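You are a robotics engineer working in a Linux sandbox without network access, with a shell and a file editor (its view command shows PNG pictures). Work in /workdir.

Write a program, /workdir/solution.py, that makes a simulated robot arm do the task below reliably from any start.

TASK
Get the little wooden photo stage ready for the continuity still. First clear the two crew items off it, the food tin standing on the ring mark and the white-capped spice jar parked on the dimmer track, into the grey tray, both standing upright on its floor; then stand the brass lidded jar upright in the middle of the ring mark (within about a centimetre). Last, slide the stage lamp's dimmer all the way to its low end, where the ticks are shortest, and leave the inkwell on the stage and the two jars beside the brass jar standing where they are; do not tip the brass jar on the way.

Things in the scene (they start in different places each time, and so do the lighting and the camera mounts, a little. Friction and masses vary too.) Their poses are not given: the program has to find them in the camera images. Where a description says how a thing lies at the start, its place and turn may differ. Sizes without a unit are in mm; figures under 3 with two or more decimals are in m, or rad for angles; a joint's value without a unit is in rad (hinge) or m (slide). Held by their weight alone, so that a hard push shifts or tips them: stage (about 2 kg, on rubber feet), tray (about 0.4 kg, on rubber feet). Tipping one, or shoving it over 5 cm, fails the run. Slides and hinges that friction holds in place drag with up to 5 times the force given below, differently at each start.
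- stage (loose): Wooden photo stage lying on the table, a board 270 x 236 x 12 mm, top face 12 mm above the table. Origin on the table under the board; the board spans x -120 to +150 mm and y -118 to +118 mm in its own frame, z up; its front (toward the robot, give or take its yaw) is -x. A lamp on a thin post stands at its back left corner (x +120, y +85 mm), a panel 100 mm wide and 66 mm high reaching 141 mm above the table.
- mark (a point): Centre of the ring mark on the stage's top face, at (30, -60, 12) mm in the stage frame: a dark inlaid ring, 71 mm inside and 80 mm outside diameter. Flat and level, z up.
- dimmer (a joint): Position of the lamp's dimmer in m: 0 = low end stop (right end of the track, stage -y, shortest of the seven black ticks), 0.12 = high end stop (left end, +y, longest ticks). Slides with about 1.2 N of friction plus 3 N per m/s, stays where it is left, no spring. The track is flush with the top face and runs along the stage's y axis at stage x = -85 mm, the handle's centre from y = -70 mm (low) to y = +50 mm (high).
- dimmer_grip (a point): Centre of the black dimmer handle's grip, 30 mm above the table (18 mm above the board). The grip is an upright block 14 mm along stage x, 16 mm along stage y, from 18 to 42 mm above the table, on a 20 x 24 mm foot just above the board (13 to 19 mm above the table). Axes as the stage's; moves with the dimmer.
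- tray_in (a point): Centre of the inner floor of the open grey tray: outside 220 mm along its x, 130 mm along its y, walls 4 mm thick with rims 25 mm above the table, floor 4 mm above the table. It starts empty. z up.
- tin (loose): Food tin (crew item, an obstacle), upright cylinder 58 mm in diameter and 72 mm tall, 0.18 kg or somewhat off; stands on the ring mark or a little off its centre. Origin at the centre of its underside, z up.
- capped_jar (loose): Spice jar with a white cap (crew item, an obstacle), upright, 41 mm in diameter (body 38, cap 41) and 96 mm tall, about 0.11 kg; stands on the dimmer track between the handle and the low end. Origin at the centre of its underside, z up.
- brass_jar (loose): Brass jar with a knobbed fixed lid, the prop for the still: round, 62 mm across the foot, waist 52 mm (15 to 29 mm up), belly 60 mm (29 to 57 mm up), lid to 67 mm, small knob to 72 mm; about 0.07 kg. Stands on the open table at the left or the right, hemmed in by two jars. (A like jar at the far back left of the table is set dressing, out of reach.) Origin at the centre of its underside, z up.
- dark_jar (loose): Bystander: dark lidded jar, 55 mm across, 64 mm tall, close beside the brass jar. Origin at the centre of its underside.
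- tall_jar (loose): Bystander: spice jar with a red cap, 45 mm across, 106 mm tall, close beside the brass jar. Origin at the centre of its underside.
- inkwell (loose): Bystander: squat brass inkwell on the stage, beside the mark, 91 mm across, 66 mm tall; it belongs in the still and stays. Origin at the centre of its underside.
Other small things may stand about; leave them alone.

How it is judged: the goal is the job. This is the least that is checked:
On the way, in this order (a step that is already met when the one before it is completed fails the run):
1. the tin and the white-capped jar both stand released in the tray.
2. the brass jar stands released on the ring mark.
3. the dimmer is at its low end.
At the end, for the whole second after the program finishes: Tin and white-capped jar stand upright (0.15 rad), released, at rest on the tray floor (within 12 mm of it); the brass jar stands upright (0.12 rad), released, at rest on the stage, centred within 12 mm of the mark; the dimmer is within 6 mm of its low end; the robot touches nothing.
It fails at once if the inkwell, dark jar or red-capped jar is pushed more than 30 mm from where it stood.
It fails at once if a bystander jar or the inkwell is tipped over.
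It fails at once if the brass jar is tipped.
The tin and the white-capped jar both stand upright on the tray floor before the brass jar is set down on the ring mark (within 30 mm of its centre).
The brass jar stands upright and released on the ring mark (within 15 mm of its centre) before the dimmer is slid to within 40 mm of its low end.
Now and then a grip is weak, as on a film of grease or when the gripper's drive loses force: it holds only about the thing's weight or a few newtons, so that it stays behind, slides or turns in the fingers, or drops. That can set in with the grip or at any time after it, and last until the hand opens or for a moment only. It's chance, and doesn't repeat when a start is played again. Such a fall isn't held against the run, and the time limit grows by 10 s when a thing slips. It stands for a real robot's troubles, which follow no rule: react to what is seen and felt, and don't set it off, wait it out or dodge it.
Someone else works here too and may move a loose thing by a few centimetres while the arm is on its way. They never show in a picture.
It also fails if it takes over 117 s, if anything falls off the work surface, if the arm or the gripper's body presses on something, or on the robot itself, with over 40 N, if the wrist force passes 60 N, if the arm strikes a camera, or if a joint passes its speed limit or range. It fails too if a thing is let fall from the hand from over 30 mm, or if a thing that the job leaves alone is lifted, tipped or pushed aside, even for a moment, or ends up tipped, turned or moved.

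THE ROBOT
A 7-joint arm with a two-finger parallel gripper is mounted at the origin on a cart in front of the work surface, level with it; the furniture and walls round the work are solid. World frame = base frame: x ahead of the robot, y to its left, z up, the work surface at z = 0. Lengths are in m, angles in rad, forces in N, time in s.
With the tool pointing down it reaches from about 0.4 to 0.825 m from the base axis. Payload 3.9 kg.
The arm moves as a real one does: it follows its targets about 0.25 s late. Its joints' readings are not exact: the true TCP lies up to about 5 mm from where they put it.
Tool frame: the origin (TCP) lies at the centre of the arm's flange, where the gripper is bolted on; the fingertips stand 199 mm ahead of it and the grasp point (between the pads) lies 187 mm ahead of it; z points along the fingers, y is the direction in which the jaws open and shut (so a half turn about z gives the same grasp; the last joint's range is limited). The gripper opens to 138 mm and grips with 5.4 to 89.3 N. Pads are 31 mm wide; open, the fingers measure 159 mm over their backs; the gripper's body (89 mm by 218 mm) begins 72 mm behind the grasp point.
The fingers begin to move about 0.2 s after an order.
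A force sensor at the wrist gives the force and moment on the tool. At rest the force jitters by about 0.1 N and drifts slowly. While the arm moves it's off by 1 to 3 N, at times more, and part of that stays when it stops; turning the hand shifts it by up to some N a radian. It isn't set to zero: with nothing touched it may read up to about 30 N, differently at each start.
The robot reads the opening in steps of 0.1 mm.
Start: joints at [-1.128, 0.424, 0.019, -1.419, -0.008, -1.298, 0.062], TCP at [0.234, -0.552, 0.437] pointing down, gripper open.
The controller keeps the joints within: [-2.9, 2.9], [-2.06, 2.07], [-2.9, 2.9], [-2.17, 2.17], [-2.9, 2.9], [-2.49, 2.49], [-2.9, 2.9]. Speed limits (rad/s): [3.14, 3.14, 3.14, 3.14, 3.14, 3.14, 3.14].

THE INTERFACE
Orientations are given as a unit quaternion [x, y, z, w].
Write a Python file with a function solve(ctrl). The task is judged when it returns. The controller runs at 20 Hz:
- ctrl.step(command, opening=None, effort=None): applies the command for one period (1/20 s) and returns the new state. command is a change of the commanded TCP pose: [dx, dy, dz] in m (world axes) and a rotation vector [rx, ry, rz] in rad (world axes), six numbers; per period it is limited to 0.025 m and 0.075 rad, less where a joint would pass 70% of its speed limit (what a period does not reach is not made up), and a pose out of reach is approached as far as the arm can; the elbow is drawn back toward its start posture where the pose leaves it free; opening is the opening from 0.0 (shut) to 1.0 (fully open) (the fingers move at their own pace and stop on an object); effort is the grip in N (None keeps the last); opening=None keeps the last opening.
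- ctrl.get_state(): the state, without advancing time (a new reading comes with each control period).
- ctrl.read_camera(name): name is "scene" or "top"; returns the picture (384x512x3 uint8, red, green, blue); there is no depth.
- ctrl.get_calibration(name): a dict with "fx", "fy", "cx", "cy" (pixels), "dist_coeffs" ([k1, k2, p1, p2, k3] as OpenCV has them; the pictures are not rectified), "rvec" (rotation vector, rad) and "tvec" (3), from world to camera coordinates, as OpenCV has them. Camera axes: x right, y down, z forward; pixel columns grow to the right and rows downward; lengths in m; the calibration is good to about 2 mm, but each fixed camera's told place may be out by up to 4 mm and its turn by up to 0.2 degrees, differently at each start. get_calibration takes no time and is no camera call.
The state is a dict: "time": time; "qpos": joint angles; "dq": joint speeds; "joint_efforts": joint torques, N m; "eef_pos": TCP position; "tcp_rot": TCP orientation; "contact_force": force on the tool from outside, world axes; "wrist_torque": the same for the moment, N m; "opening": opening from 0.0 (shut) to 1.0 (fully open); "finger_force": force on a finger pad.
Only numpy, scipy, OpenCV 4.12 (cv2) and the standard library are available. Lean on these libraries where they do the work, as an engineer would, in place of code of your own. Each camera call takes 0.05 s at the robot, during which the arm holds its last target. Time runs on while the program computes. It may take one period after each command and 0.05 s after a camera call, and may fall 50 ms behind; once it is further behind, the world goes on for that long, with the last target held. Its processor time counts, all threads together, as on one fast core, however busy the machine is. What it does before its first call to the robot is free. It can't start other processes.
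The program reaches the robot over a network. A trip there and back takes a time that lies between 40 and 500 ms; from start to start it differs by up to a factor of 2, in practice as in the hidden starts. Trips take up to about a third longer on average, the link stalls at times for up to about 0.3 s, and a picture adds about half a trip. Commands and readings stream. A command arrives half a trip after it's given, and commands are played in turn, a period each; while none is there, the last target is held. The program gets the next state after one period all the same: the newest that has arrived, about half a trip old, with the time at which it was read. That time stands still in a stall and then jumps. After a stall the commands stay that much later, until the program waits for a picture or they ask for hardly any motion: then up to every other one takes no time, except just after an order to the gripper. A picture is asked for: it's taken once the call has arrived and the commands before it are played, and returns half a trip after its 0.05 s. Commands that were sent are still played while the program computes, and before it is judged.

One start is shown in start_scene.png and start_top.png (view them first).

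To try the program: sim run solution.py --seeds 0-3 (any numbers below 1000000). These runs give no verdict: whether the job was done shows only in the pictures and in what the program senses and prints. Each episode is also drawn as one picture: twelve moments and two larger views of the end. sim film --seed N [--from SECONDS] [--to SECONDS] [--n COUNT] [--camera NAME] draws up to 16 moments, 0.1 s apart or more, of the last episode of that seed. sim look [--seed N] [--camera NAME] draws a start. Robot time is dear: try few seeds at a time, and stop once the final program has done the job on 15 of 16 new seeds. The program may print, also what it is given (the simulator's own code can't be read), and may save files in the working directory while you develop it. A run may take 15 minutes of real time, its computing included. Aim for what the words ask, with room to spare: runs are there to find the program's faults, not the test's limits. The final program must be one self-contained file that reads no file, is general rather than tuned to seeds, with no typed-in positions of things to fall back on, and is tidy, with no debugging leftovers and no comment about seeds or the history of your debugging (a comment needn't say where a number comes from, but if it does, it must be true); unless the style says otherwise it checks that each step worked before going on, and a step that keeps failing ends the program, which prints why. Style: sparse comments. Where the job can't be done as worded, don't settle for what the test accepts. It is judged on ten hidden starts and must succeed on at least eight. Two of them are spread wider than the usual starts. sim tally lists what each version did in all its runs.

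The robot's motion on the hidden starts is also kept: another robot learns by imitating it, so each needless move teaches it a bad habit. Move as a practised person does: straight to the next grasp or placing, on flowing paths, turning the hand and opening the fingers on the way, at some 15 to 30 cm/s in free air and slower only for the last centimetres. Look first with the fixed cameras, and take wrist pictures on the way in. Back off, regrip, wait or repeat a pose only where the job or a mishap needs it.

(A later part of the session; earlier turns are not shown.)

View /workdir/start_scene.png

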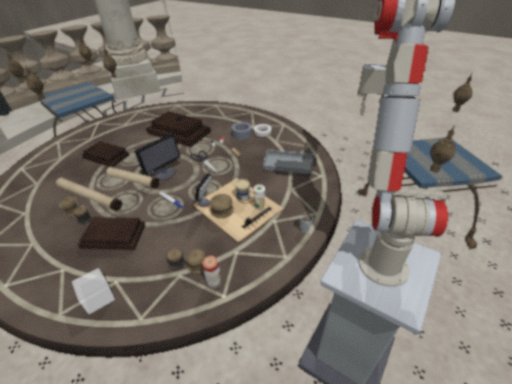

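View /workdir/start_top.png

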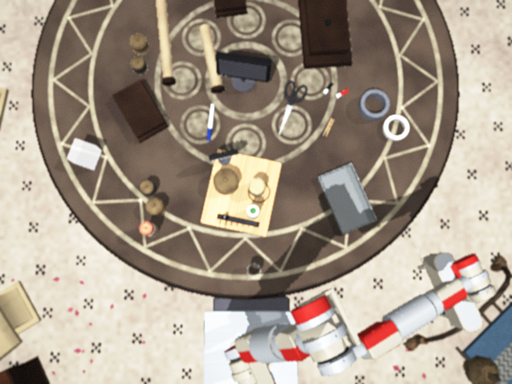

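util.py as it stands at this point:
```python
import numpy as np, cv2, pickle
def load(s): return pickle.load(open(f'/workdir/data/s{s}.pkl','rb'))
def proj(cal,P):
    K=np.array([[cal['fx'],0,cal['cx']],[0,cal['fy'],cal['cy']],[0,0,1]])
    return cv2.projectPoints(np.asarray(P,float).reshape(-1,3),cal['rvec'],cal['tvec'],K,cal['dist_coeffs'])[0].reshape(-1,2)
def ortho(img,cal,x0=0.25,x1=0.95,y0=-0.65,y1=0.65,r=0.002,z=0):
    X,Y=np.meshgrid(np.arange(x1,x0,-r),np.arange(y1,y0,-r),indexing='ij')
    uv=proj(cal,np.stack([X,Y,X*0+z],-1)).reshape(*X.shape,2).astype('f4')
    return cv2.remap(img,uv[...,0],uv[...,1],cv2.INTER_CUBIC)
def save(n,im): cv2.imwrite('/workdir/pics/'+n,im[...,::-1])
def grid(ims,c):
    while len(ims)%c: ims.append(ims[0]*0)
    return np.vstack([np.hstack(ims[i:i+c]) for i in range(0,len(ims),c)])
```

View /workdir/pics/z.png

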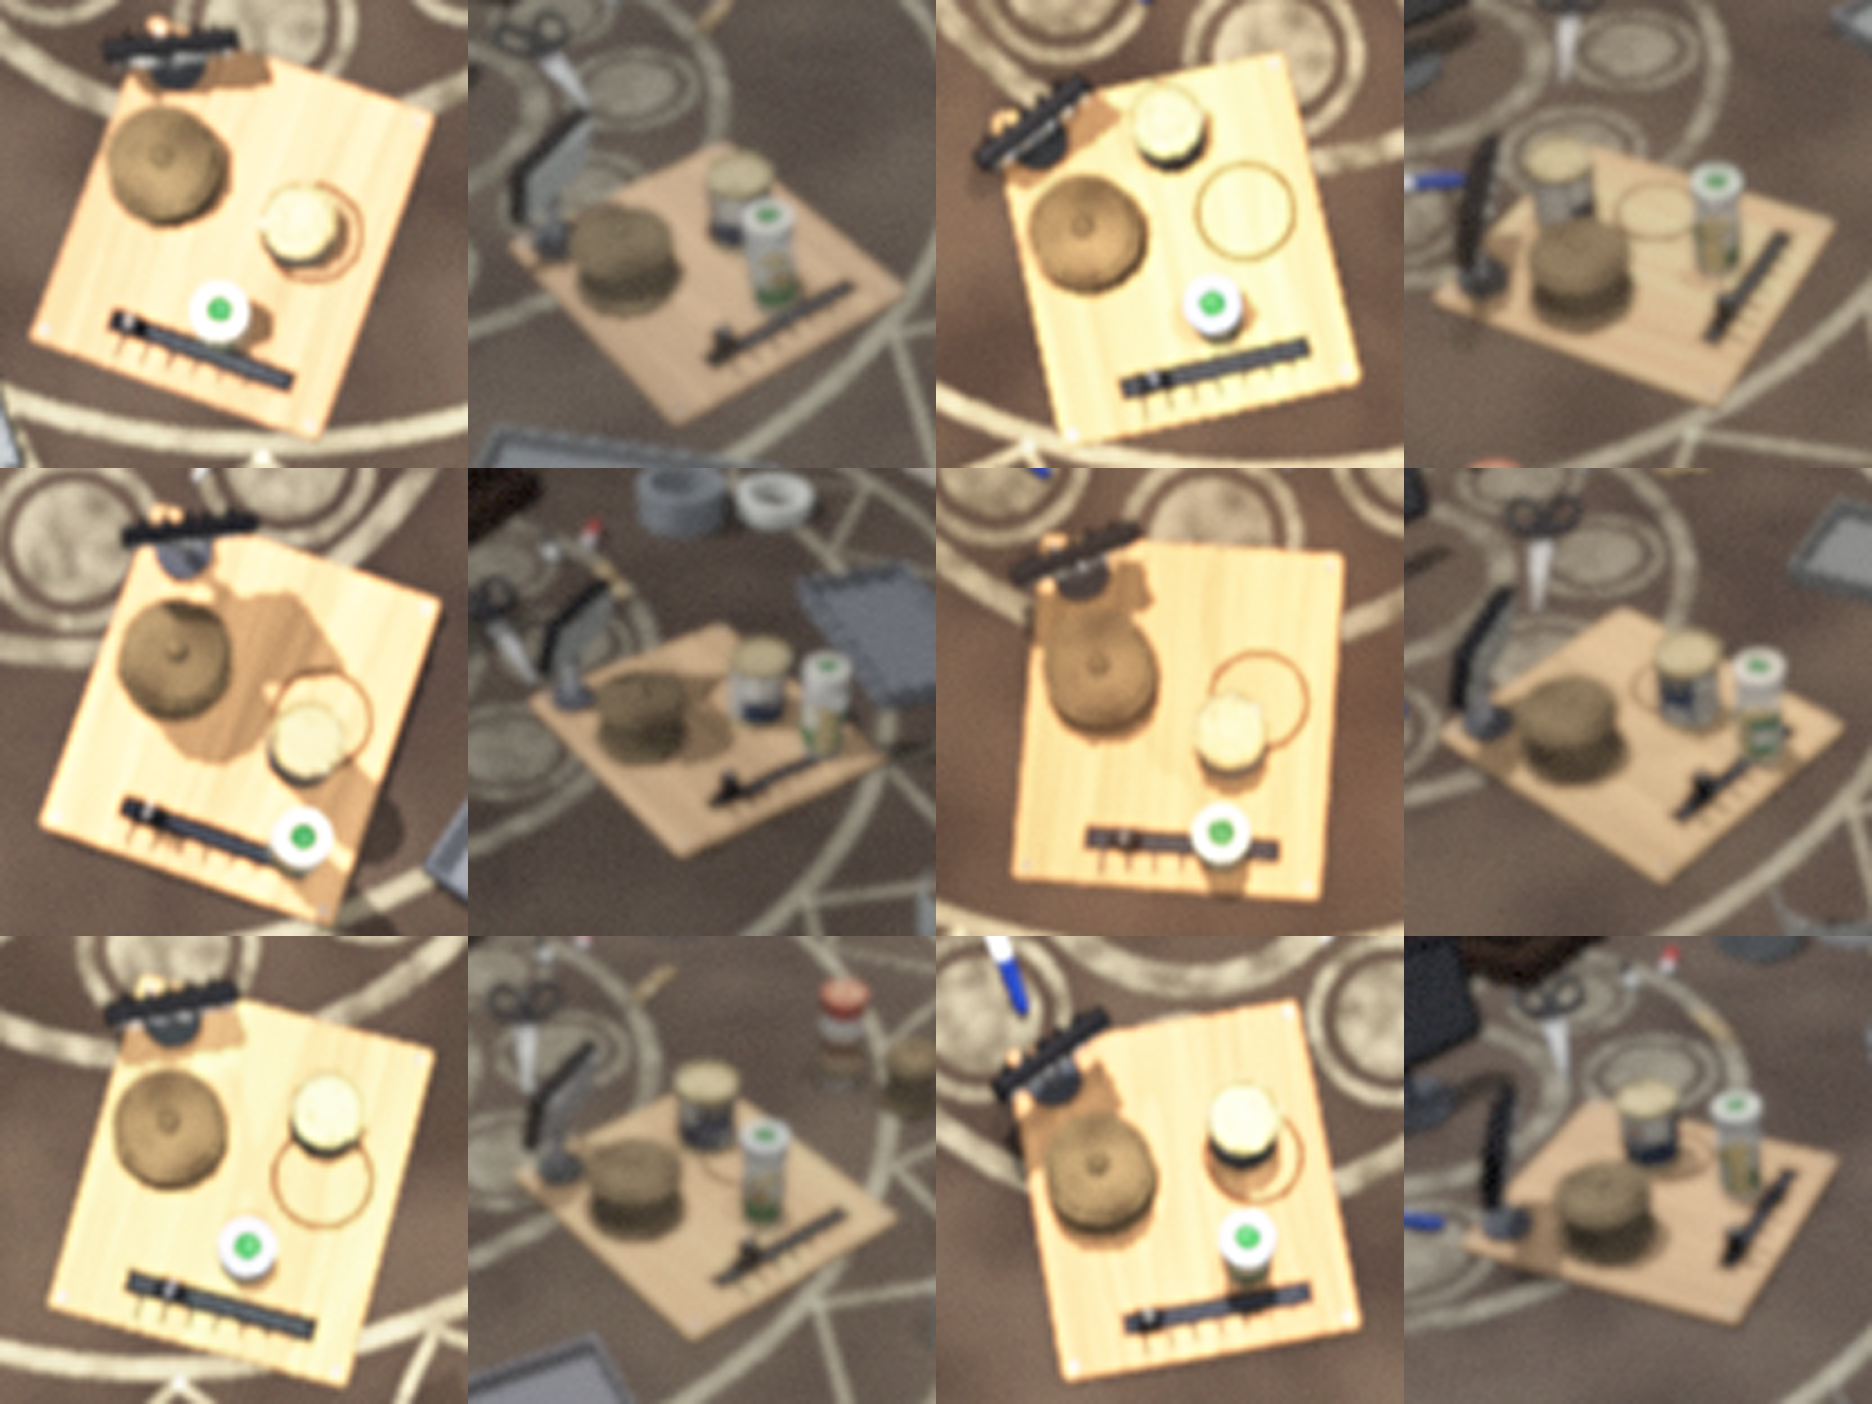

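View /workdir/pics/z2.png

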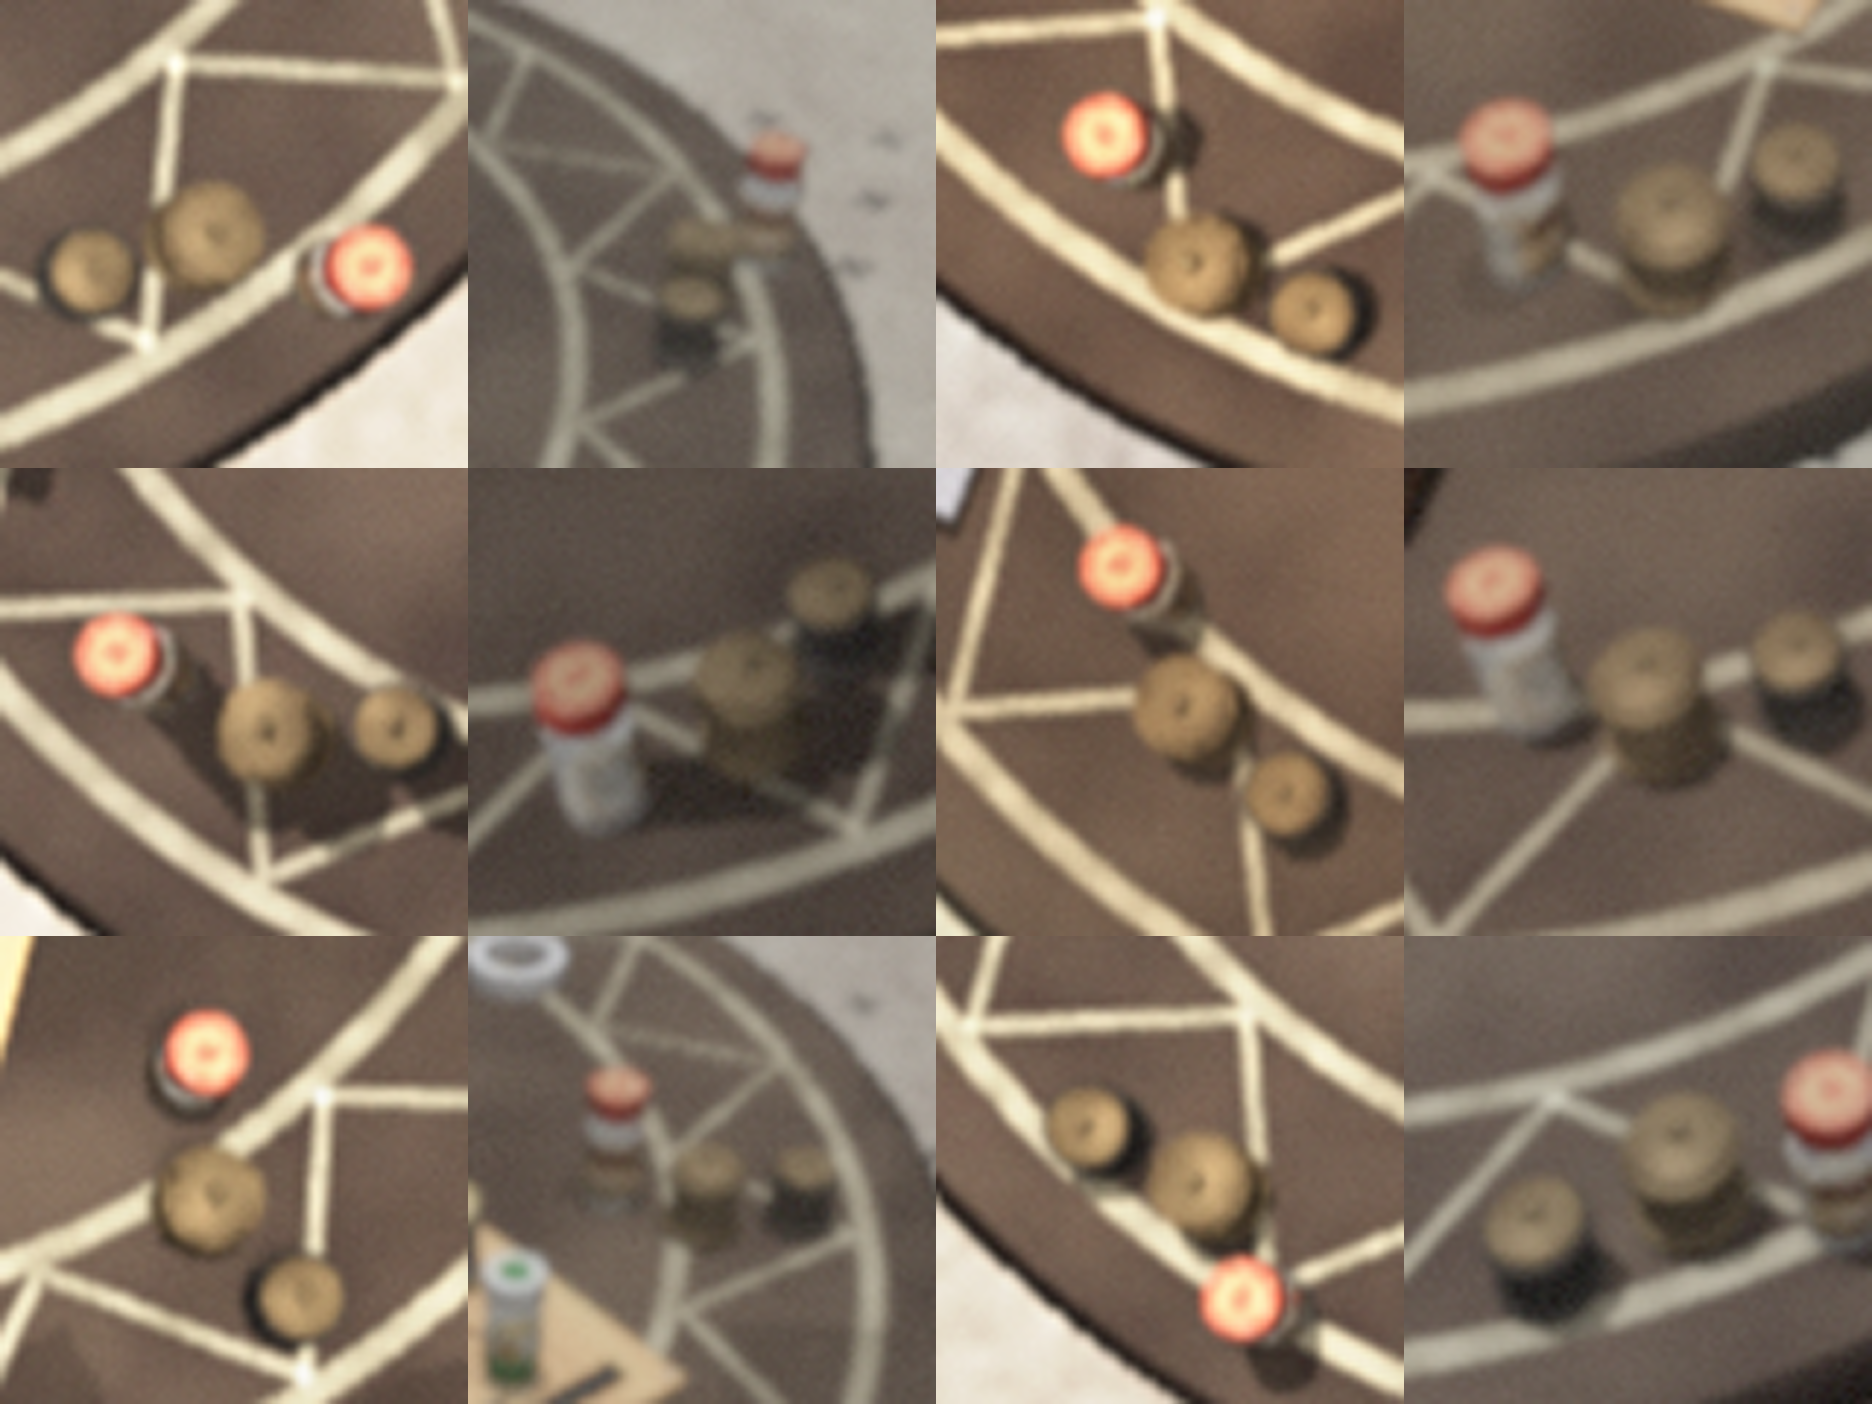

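```bash
cd /workdir; cat > probe.py <<'E'
import numpy as np, pickle
from scipy.spatial.transform import Rotation as R
def solve(ctrl):
    s=ctrl.get_state(); p=s['eef_pos'].copy(); r=R.from_quat(s['tcp_rot'])
    log=[];shots=[]
    cal={n:ctrl.get_calibration(n) for n in('scene','top')}
    def shot():
        a={n:ctrl.read_camera(n) for n in('scene','top')}; a['state']=ctrl.get_state(); shots.append(a)
    def go(q,yaw,T,op,hold=14):
        nonlocal p,r
        q=np.array(q)+[0,0,.187]; r1=R.from_euler('z',yaw)*R.from_euler('x',np.pi)
        d=q-p; w=(r1*r.inv()).as_rotvec(); n=int(T*20)
        t=np.linspace(0,1,n+1); u=np.diff(10*t**3-15*t**4+6*t**5)
        for k in list(u)+[0]*hold:
            s=ctrl.step(np.r_[d*k,w*k],op); p=p+d*k; log.append((p.copy(),op,s))
        r=r1
        print(np.round((s['eef_pos']-p)*1e3,1),np.round((R.from_quat(s['tcp_rot'])*r.inv()).as_rotvec(),4),np.round(s['qpos'],2),np.round(s['contact_force'],1))
        shot()
    shot()
    go([.45,-.35,.2],-.6,2,.7)
    go([.58,-.03,.15],0,2.2,.7)
    go([.58,-.03,.15],1.57,2,.7)
    go([.58,-.03,.15],.9,1.5,.0,30)
    go([.45,.35,.15],.9,2.5,.7)
    go([.72,.0,.2],-.8,3,1)
    pickle.dump(dict(log=log,shots=shots,cal=cal),open('/workdir/data/probe.pkl','wb'))
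E
sim run probe.py --seeds 0; python3 - <<'E'
from util import *
d=pickle.load(open('data/probe.pkl','rb'))
ims=[]
for s in d['shots'][1:]:
    for n,h in(('top',80),('scene',80)):
        u,v=proj(d['cal'][n],s['state']['eef_pos']-[0,0,.15])[0].astype(int)
        ims.append(cv2.resize(cv2.getRectSubPix(s[n],(2*h,2*h),(float(u),float(v))),(480,480),interpolation=cv2.INTER_CUBIC))
save('z.png',grid(ims,4))
for i,(p,op,s) in enumerate(d['log']):
    if 54<i<115 or 165<i<230: print(i,round(s['time'],3),np.round(p,4),np.round((s['eef_pos']-p)*1e3,1),op,round(s['opening'],3),round(s['finger_force'],1),np.round(s['contact_force'],1))
E
```

View /workdir/pics/z.png

```text
seed 0: ran (24.38 s)
  peaks (forces smoothed over 0.04 s; joint_speed as a share of its limit): {'wrist_N': 2.25, 'joint_speed': 0.43}
  printed:
    [-4.2 -2.1  2. ] [-0.0073  0.0036 -0.0003] [-0.7   0.38  0.13 -1.61 -0.06 -1.15  0.04] [  6.3  13.4 -23. ]
    [-2.7 -3.1  3.8] [-0.0076 -0.0069 -0.001 ] [-0.13  0.44  0.18 -1.66 -0.09 -1.05  0.08] [  4.9  13.1 -23.1]
    [-2.6 -1.7  3.7] [ 0.0057 -0.0059  0.0013] [-0.2   0.43  0.28 -1.67 -0.12 -1.05 -1.46] [  5.2  10.3 -23.1]
    [-2.8 -2.7  3.8] [ 0.0003 -0.0094 -0.0009] [-0.    0.46  0.01 -1.63 -0.   -1.05 -0.9 ] [  4.7  11.4 -22.7]
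    [-2.6 -2.9  3.8] [-0.0003 -0.01   -0.0007] [ 0.68  0.43  0.06 -1.67 -0.04 -1.04 -0.15] [  4.4  11.3 -23.5]
    [-1.7 -2.1  1.5] [-0.0096  0.0038  0.0002] [ 0.11  0.72 -0.14 -1.06  0.08 -1.37  0.79] [  6.3  14.  -23. ]
seed 0 drawn, picture: /workdir/pics/film_23_0.png
1 run
55 4.025 [ 0.4501 -0.3497  0.387 ] [-2.9 -3.   3.8] 0.7 0.7 0.0 [  5.6  13.8 -23.2]
56 4.067 [ 0.4504 -0.3491  0.3869] [-3.2 -3.6  3.9] 0.7 0.7 0.0 [  5.6  13.8 -23. ]
57 4.117 [ 0.4508 -0.3479  0.3867] [-3.7 -4.8  4.1] 0.7 0.7 0.0 [  5.6  13.7 -23.2]
58 4.167 [ 0.4516 -0.3461  0.3864] [-4.4 -6.7  4.4] 0.7 0.7 0.0 [  5.5  13.7 -23.2]
59 4.225 [ 0.4527 -0.3435  0.386 ] [-5.5 -9.3  4.8] 0.7 0.7 0.0 [  5.7  13.7 -23.2]
60 4.275 [ 0.4541 -0.34    0.3854] [ -6.9 -12.7   5.4] 0.7 0.7 0.0 [  5.7  13.8 -23.1]
61 4.317 [ 0.4558 -0.3356  0.3848] [ -8.6 -17.    6. ] 0.7 0.7 0.0 [  5.6  13.8 -23.3]
62 4.367 [ 0.458  -0.3303  0.3839] [-10.7 -22.1   6.8] 0.7 0.7 0.0 [  5.3  13.7 -23.6]
63 4.417 [ 0.4605 -0.3241  0.3829] [-13.1 -28.1   7.8] 0.7 0.7 0.0 [  5.2  13.8 -23.4]
64 4.475 [ 0.4635 -0.3169  0.3818] [-15.6 -34.8   9. ] 0.7 0.7 0.0 [  5.9  13.9 -23.4]
65 4.525 [ 0.4668 -0.3087  0.3806] [-18.5 -42.4  10.2] 0.7 0.7 0.0 [  5.8  13.8 -23.2]
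66 4.567 [ 0.4704 -0.2997  0.3791] [-21.6 -51.   11.6] 0.7 0.7 0.0 [  6.   13.6 -23.3]
67 4.617 [ 0.4744 -0.2899  0.3776] [-24.9 -60.1  13.2] 0.7 0.7 0.0 [  5.4  13.4 -23.1]
68 4.675 [ 0.4788 -0.2792  0.3759] [-28.2 -69.5  14.3] 0.7 0.7 0.0 [  7.   10.6 -23.3]
69 4.725 [ 0.4834 -0.2679  0.3742] [-32.2 -77.5  14.3] 0.7 0.7 0.0 [  5.6  12.4 -22.8]
70 4.767 [ 0.4882 -0.2559  0.3723] [-36.  -85.5  14.4] 0.7 0.7 0.0 [  4.4  11.6 -23.4]
71 4.792 [ 0.4933 -0.2434  0.3703] [-40.2 -95.2  15.5] 0.7 0.7 0.0 [  4.8  12.6 -24.2]
72 4.85 [ 0.4986 -0.2304  0.3683] [ -42.4 -100.3   16.3] 0.7 0.7 0.0 [  5.5  11.8 -23.6]
73 4.917 [ 0.504  -0.2171  0.3662] [ -42.9 -102.5   17.2] 0.7 0.7 0.0 [  6.2  12.8 -22.6]
74 4.967 [ 0.5095 -0.2036  0.3641] [ -44.3 -106.4   18.3] 0.7 0.7 0.0 [  6.   13.  -22.4]
75 5.017 [ 0.515 -0.19   0.362] [ -45.4 -109.8   19.3] 0.7 0.7 0.0 [  6.4  12.2 -23.4]
76 5.075 [ 0.5205 -0.1764  0.3599] [ -45.4 -110.7   19.9] 0.7 0.7 0.0 [  5.4  12.1 -24.4]
77 5.125 [ 0.526  -0.1629  0.3578] [ -45.9 -112.7   20.5] 0.7 0.7 0.0 [  3.6  12.8 -24. ]
78 5.175 [ 0.5314 -0.1496  0.3557] [ -46.1 -113.9   20.9] 0.7 0.7 0.0 [  5.   10.7 -24.1]
79 5.217 [ 0.5367 -0.1366  0.3537] [ -46.9 -116.4   21.4] 0.7 0.7 0.0 [  7.   11.7 -22.8]
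80 5.275 [ 0.5418 -0.1241  0.3517] [ -45.8 -114.    21.2] 0.7 0.7 0.0 [  5.7  12.  -23.5]
81 5.325 [ 0.5466 -0.1121  0.3498] [ -45.5 -113.2   21.1] 0.7 0.7 0.0 [  4.9  13.3 -24.5]
82 5.358 [ 0.5512 -0.1008  0.3481] [ -46.7 -116.    21.6] 0.7 0.7 0.0 [  5.6  13.4 -22.8]
83 5.425 [ 0.5556 -0.0901  0.3464] [ -44.2 -109.2   21.3] 0.7 0.7 0.0 [  4.7  13.4 -23.9]
84 5.475 [ 0.5596 -0.0803  0.3449] [ -43.1 -105.7   21.8] 0.7 0.7 0.0 [  5.3  13.  -23. ]
85 5.5 [ 0.5632 -0.0713  0.3434] [ -44.2 -108.    22.8] 0.7 0.7 0.0 [  4.3  12.4 -23. ]
86 5.575 [ 0.5665 -0.0631  0.3422] [-39.9 -96.1  22.9] 0.7 0.7 0.0 [  4.5  13.2 -21.1]
87 5.617 [ 0.5695 -0.0559  0.3411] [-38.6 -92.2  22.7] 0.7 0.7 0.0 [  4.7  13.9 -22.7]
88 5.658 [ 0.572  -0.0497  0.3401] [-37.  -87.4  22.1] 0.7 0.7 0.0 [  6.1  13.6 -22.3]
89 5.717 [ 0.5742 -0.0444  0.3392] [-33.8 -77.4  20.4] 0.7 0.7 0.0 [  6.2  11.2 -21.6]
90 5.775 [ 0.5759 -0.04    0.3386] [-30.8 -66.5  18.2] 0.7 0.7 0.0 [  5.6  11.8 -22.8]
91 5.817 [ 0.5773 -0.0365  0.338 ] [-29.2 -59.2  16.5] 0.7 0.7 0.0 [  5.5  11.9 -22.4]
92 5.858 [ 0.5784 -0.0339  0.3376] [-27.6 -51.9  14.7] 0.7 0.7 0.0 [  5.9  14.3 -23.2]
93 5.925 [ 0.5792 -0.0321  0.3373] [-24.5 -41.7  12.3] 0.7 0.7 0.0 [  5.8  12.9 -21.9]
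94 5.975 [ 0.5796 -0.0309  0.3371] [-21.8 -34.7  11.2] 0.7 0.7 0.0 [  5.4  12.9 -22.2]
95 6.008 [ 0.5799 -0.0303  0.337 ] [-19.8 -30.4  10.5] 0.7 0.7 0.0 [  5.2  14.9 -22.4]
96 6.075 [ 0.58  -0.03   0.337] [-15.5 -23.1   9. ] 0.7 0.7 0.0 [  5.2  14.3 -23. ]
97 6.117 [ 0.58  -0.03   0.337] [-12.9 -19.3   8.2] 0.7 0.7 0.0 [  4.9  13.2 -23. ]
98 6.167 [ 0.58  -0.03   0.337] [-10.3 -14.8   7.2] 0.7 0.7 0.0 [  5.1  12.8 -22.5]
99 6.225 [ 0.58  -0.03   0.337] [ -8.  -10.2   6.1] 0.7 0.7 0.0 [  4.6  12.  -23. ]
100 6.267 [ 0.58  -0.03   0.337] [-6.6 -7.5  5.5] 0.7 0.7 0.0 [  4.6  13.2 -23.4]
101 6.325 [ 0.58  -0.03   0.337] [-5.2 -5.3  4.9] 0.7 0.7 0.0 [  4.7  13.5 -22.4]
102 6.375 [ 0.58  -0.03   0.337] [-4.4 -4.6  4.5] 0.7 0.7 0.0 [  5.6  13.2 -23.2]
103 6.417 [ 0.58  -0.03   0.337] [-3.9 -4.3  4.3] 0.7 0.7 0.0 [  4.8  13.1 -23.2]
104 6.458 [ 0.58  -0.03   0.337] [-3.5 -4.2  4.2] 0.7 0.7 0.0 [  5.1  13.  -23.1]
105 6.525 [ 0.58  -0.03   0.337] [-3.1 -4.   4. ] 0.7 0.7 0.0 [  4.9  12.6 -22.9]
106 6.567 [ 0.58  -0.03   0.337] [-3.  -3.8  4. ] 0.7 0.7 0.0 [  4.7  12.6 -23.1]
107 6.625 [ 0.58  -0.03   0.337] [-2.9 -3.6  3.9] 0.7 0.7 0.0 [  4.8  13.  -22.8]
108 6.675 [ 0.58  -0.03   0.337] [-2.8 -3.4  3.8] 0.7 0.7 0.0 [  5.   13.1 -22.8]
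109 6.692 [ 0.58  -0.03   0.337] [-2.8 -3.4  3.8] 0.7 0.7 0.0 [  5.2  13.1 -22.9]
110 6.767 [ 0.58  -0.03   0.337] [-2.7 -3.2  3.8] 0.7 0.7 0.0 [  4.9  13.  -23.1]
111 6.817 [ 0.58  -0.03   0.337] [-2.7 -3.1  3.8] 0.7 0.7 0.0 [  4.9  13.1 -23.1]
112 7.558 [ 0.58  -0.03   0.337] [-2.8 -2.7  3.8] 0.7 0.7 0.0 [  5.   13.1 -23. ]
113 7.608 [ 0.58  -0.03   0.337] [-2.8 -2.7  3.8] 0.7 0.7 0.0 [  5.   13.2 -23.1]
114 7.658 [ 0.58  -0.03   0.337] [-2.8 -2.7  3.8] 0.7 0.7 0.0 [  5.   13.2 -23.1]
166 10.958 [ 0.58  -0.03   0.337] [-3.7 -2.8  4.7] 0.0 0.7 0.0 [  5.9  10.5 -23.3]
167 10.992 [ 0.58  -0.03   0.337] [-3.6 -2.8  4.8] 0.0 0.7 0.0 [  5.6  10.5 -23.3]
168 11.067 [ 0.58  -0.03   0.337] [-3.4 -2.8  5. ] 0.0 0.7 0.0 [  5.7  10.4 -23.3]
169 11.117 [ 0.58  -0.03   0.337] [-3.4 -2.8  5. ] 0.0 0.7 0.0 [  5.3  10.1 -23.3]
170 11.167 [ 0.58  -0.03   0.337] [-3.3 -2.8  5.1] 0.0 0.7 0.0 [  5.2  10.4 -23.4]
171 11.2 [ 0.58  -0.03   0.337] [-3.3 -2.8  5.1] 0.0 0.7 0.0 [  5.3  10.4 -23.4]
172 11.233 [ 0.58  -0.03   0.337] [-3.2 -2.8  5.2] 0.0 0.7 0.0 [  5.3  10.4 -23.4]
173 11.3 [ 0.58  -0.03   0.337] [-3.2 -2.8  5.2] 0.0 0.697 0.0 [  5.1  10.1 -22.9]
174 11.358 [ 0.58  -0.03   0.337] [-3.1 -2.8  4.8] 0.0 0.633 0.0 [  5.2  10.2 -23.4]
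175 11.417 [ 0.58  -0.03   0.337] [-3.1 -2.8  4.6] 0.0 0.533 0.0 [  5.2  10.  -23.6]
176 11.458 [ 0.58  -0.03   0.337] [-3.  -2.8  4.4] 0.0 0.454 0.0 [  5.7  10.1 -23.5]
177 11.517 [ 0.58  -0.03   0.337] [-2.9 -2.8  4.2] 0.0 0.34 0.0 [  5.4  10.2 -23.5]
178 11.533 [ 0.58  -0.03   0.337] [-2.9 -2.8  4.1] 0.0 0.308 0.0 [  5.4  10.2 -23.2]
179 11.617 [ 0.58  -0.03   0.337] [-2.9 -2.7  3.9] 0.0 0.143 0.0 [  5.1  10.2 -22.8]
180 11.658 [ 0.58  -0.03   0.337] [-2.8 -2.7  3.9] 0.0 0.066 0.0 [  5.6  10.  -22.5]
181 11.7 [ 0.58  -0.03   0.337] [-2.8 -2.7  3.8] 0.0 0.027 0.0 [  5.4   9.9 -22.8]
182 11.758 [ 0.58  -0.03   0.337] [-2.8 -2.6  3.8] 0.0 0.008 0.0 [  5.5   9.7 -22.6]
183 11.808 [ 0.58  -0.03   0.337] [-2.8 -2.4  3.8] 0.0 0.003 0.0 [  5.1  10.  -22.9]
184 11.858 [ 0.58  -0.03   0.337] [-2.6 -2.   3.7] 0.0 0.003 0.0 [  4.6   9.6 -22.8]
185 11.917 [ 0.58  -0.03   0.337] [-2.3 -1.   3.7] 0.0 0.003 0.0 [  6.3  10.1 -22.4]
186 11.967 [ 0.58  -0.03   0.337] [-2.  -0.2  3.5] 0.0 0.003 0.0 [  5.8   9.6 -23.7]
187 12.017 [ 0.58  -0.03   0.337] [-2.   0.1  3.5] 0.0 0.003 0.0 [  4.9   9.9 -23.6]
188 12.067 [ 0.58  -0.03   0.337] [-2.   0.3  3.5] 0.0 0.003 0.0 [  5.5  10.7 -23.3]
189 12.108 [ 0.58  -0.03   0.337] [-2.   0.4  3.5] 0.0 0.003 0.0 [  5.3  10.7 -22.8]
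190 12.15 [ 0.58  -0.03   0.337] [-2.   0.4  3.5] 0.0 0.003 0.0 [  6.   10.5 -23.3]
191 12.217 [ 0.58  -0.03   0.337] [-2.   0.4  3.4] 0.0 0.003 0.0 [  5.   10.4 -22.6]
192 12.242 [ 0.58  -0.03   0.337] [-2.   0.4  3.4] 0.0 0.003 0.0 [  5.   11.4 -23. ]
193 12.317 [ 0.58  -0.03   0.337] [-2.   0.4  3.4] 0.0 0.003 0.0 [  5.1  11.4 -23.2]
194 12.35 [ 0.58  -0.03   0.337] [-2.   0.4  3.4] 0.0 0.003 0.0 [  5.2  11.6 -23. ]
195 12.417 [ 0.58  -0.03   0.337] [-1.9  0.5  3.4] 0.0 0.003 0.0 [  4.1  11.8 -23.2]
196 12.458 [ 0.58  -0.03   0.337] [-1.9  0.5  3.4] 0.0 0.003 0.0 [  4.4  11.5 -22.7]
197 12.508 [ 0.58  -0.03   0.337] [-1.9  0.5  3.4] 0.0 0.003 0.0 [  5.   11.9 -23.2]
198 12.558 [ 0.58  -0.03   0.337] [-1.9  0.5  3.4] 0.0 0.003 0.0 [  5.   11.9 -23. ]
199 12.6 [ 0.58  -0.03   0.337] [-1.9  0.4  3.4] 0.0 0.003 0.0 [  5.3  11.9 -22.7]
200 12.667 [ 0.58  -0.03   0.337] [-2.1  0.   3.5] 0.0 0.003 0.0 [  4.5  11.1 -23.3]
201 12.708 [ 0.58  -0.03   0.337] [-2.2 -0.3  3.5] 0.0 0.003 0.0 [  4.8  11.  -22.8]
202 12.767 [ 0.58  -0.03   0.337] [-2.3 -0.8  3.6] 0.0 0.003 0.0 [  4.8  11.6 -22.9]
203 12.808 [ 0.58  -0.03   0.337] [-2.4 -1.3  3.6] 0.0 0.003 0.0 [  5.1  11.7 -23. ]
204 12.858 [ 0.58  -0.03   0.337] [-2.5 -1.7  3.7] 0.0 0.003 0.0 [  4.9  11.2 -23. ]
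205 12.908 [ 0.58  -0.03   0.337] [-2.5 -1.9  3.7] 0.0 0.003 0.0 [  5.   11.1 -23. ]
206 12.95 [ 0.58  -0.03   0.337] [-2.6 -2.1  3.7] 0.0 0.003 0.0 [  5.   11.  -22.8]
207 13.0 [ 0.58  -0.03   0.337] [-2.6 -2.2  3.7] 0.0 0.003 0.0 [  5.1  11.  -22.9]
208 13.067 [ 0.58  -0.03   0.337] [-2.6 -2.3  3.8] 0.0 0.003 0.0 [  5.3  11.3 -22.8]
209 13.108 [ 0.58  -0.03   0.337] [-2.6 -2.4  3.8] 0.0 0.003 0.0 [  5.2  11.4 -22.9]
210 13.158 [ 0.58  -0.03   0.337] [-2.6 -2.4  3.8] 0.0 0.003 0.0 [  5.2  11.2 -22.8]
211 13.217 [ 0.58  -0.03   0.337] [-2.7 -2.5  3.8] 0.0 0.003 0.0 [  5.1  11.2 -22.8]
212 13.25 [ 0.58  -0.03   0.337] [-2.7 -2.5  3.8] 0.0 0.003 0.0 [  5.   11.2 -22.9]
213 13.317 [ 0.58  -0.03   0.337] [-2.7 -2.6  3.8] 0.0 0.003 0.0 [  5.   11.  -22.9]
214 13.342 [ 0.58  -0.03   0.337] [-2.7 -2.6  3.8] 0.0 0.003 0.0 [  4.9  11.1 -22.9]
215 13.408 [ 0.58  -0.03   0.337] [-2.7 -2.6  3.8] 0.0 0.003 0.0 [  4.9  11.1 -22.9]
216 13.45 [ 0.58  -0.03   0.337] [-2.7 -2.6  3.8] 0.0 0.003 0.0 [  4.7  11.3 -22.7]
217 13.508 [ 0.58  -0.03   0.337] [-2.7 -2.7  3.8] 0.0 0.003 0.0 [  4.7  11.3 -22.9]
218 13.558 [ 0.58  -0.03   0.337] [-2.7 -2.7  3.8] 0.0 0.003 0.0 [  4.7  11.2 -22.8]
219 13.583 [ 0.58  -0.03   0.337] [-2.7 -2.7  3.8] 0.0 0.003 0.0 [  4.8  11.2 -22.8]
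220 13.658 [ 0.58  -0.03   0.337] [-2.7 -2.7  3.8] 0.0 0.003 0.0 [  4.8  11.1 -22.9]
221 13.717 [ 0.58  -0.03   0.337] [-2.7 -2.7  3.8] 0.0 0.003 0.0 [  4.7  11.2 -22.9]
222 13.75 [ 0.58  -0.03   0.337] [-2.7 -2.7  3.8] 0.0 0.003 0.0 [  4.7  11.2 -22.9]
223 13.792 [ 0.58  -0.03   0.337] [-2.7 -2.7  3.8] 0.0 0.003 0.0 [  4.8  11.1 -22.9]
224 13.85 [ 0.58  -0.03   0.337] [-2.7 -2.7  3.8] 0.0 0.003 0.0 [  4.7  11.2 -22.6]
225 13.908 [ 0.58  -0.03   0.337] [-2.8 -2.7  3.8] 0.0 0.003 0.0 [  4.7  11.4 -22.7]
226 14.625 [ 0.58  -0.03   0.337] [-2.8 -2.8  3.8] 0.7 0.003 0.0 [  4.7  11.3 -22.8]
227 14.675 [ 0.5799 -0.0298  0.337 ] [-2.7 -3.   3.8] 0.7 0.003 0.0 [  4.7  11.4 -22.8]
228 14.725 [ 0.5797 -0.0293  0.337 ] [-2.5 -3.5  3.8] 0.7 0.003 0.0 [  4.7  11.4 -22.7]
229 14.775 [ 0.5794 -0.0283  0.337 ] [-2.2 -4.5  3.8] 0.7 0.003 0.0 [  4.7  11.4 -22.8]
```

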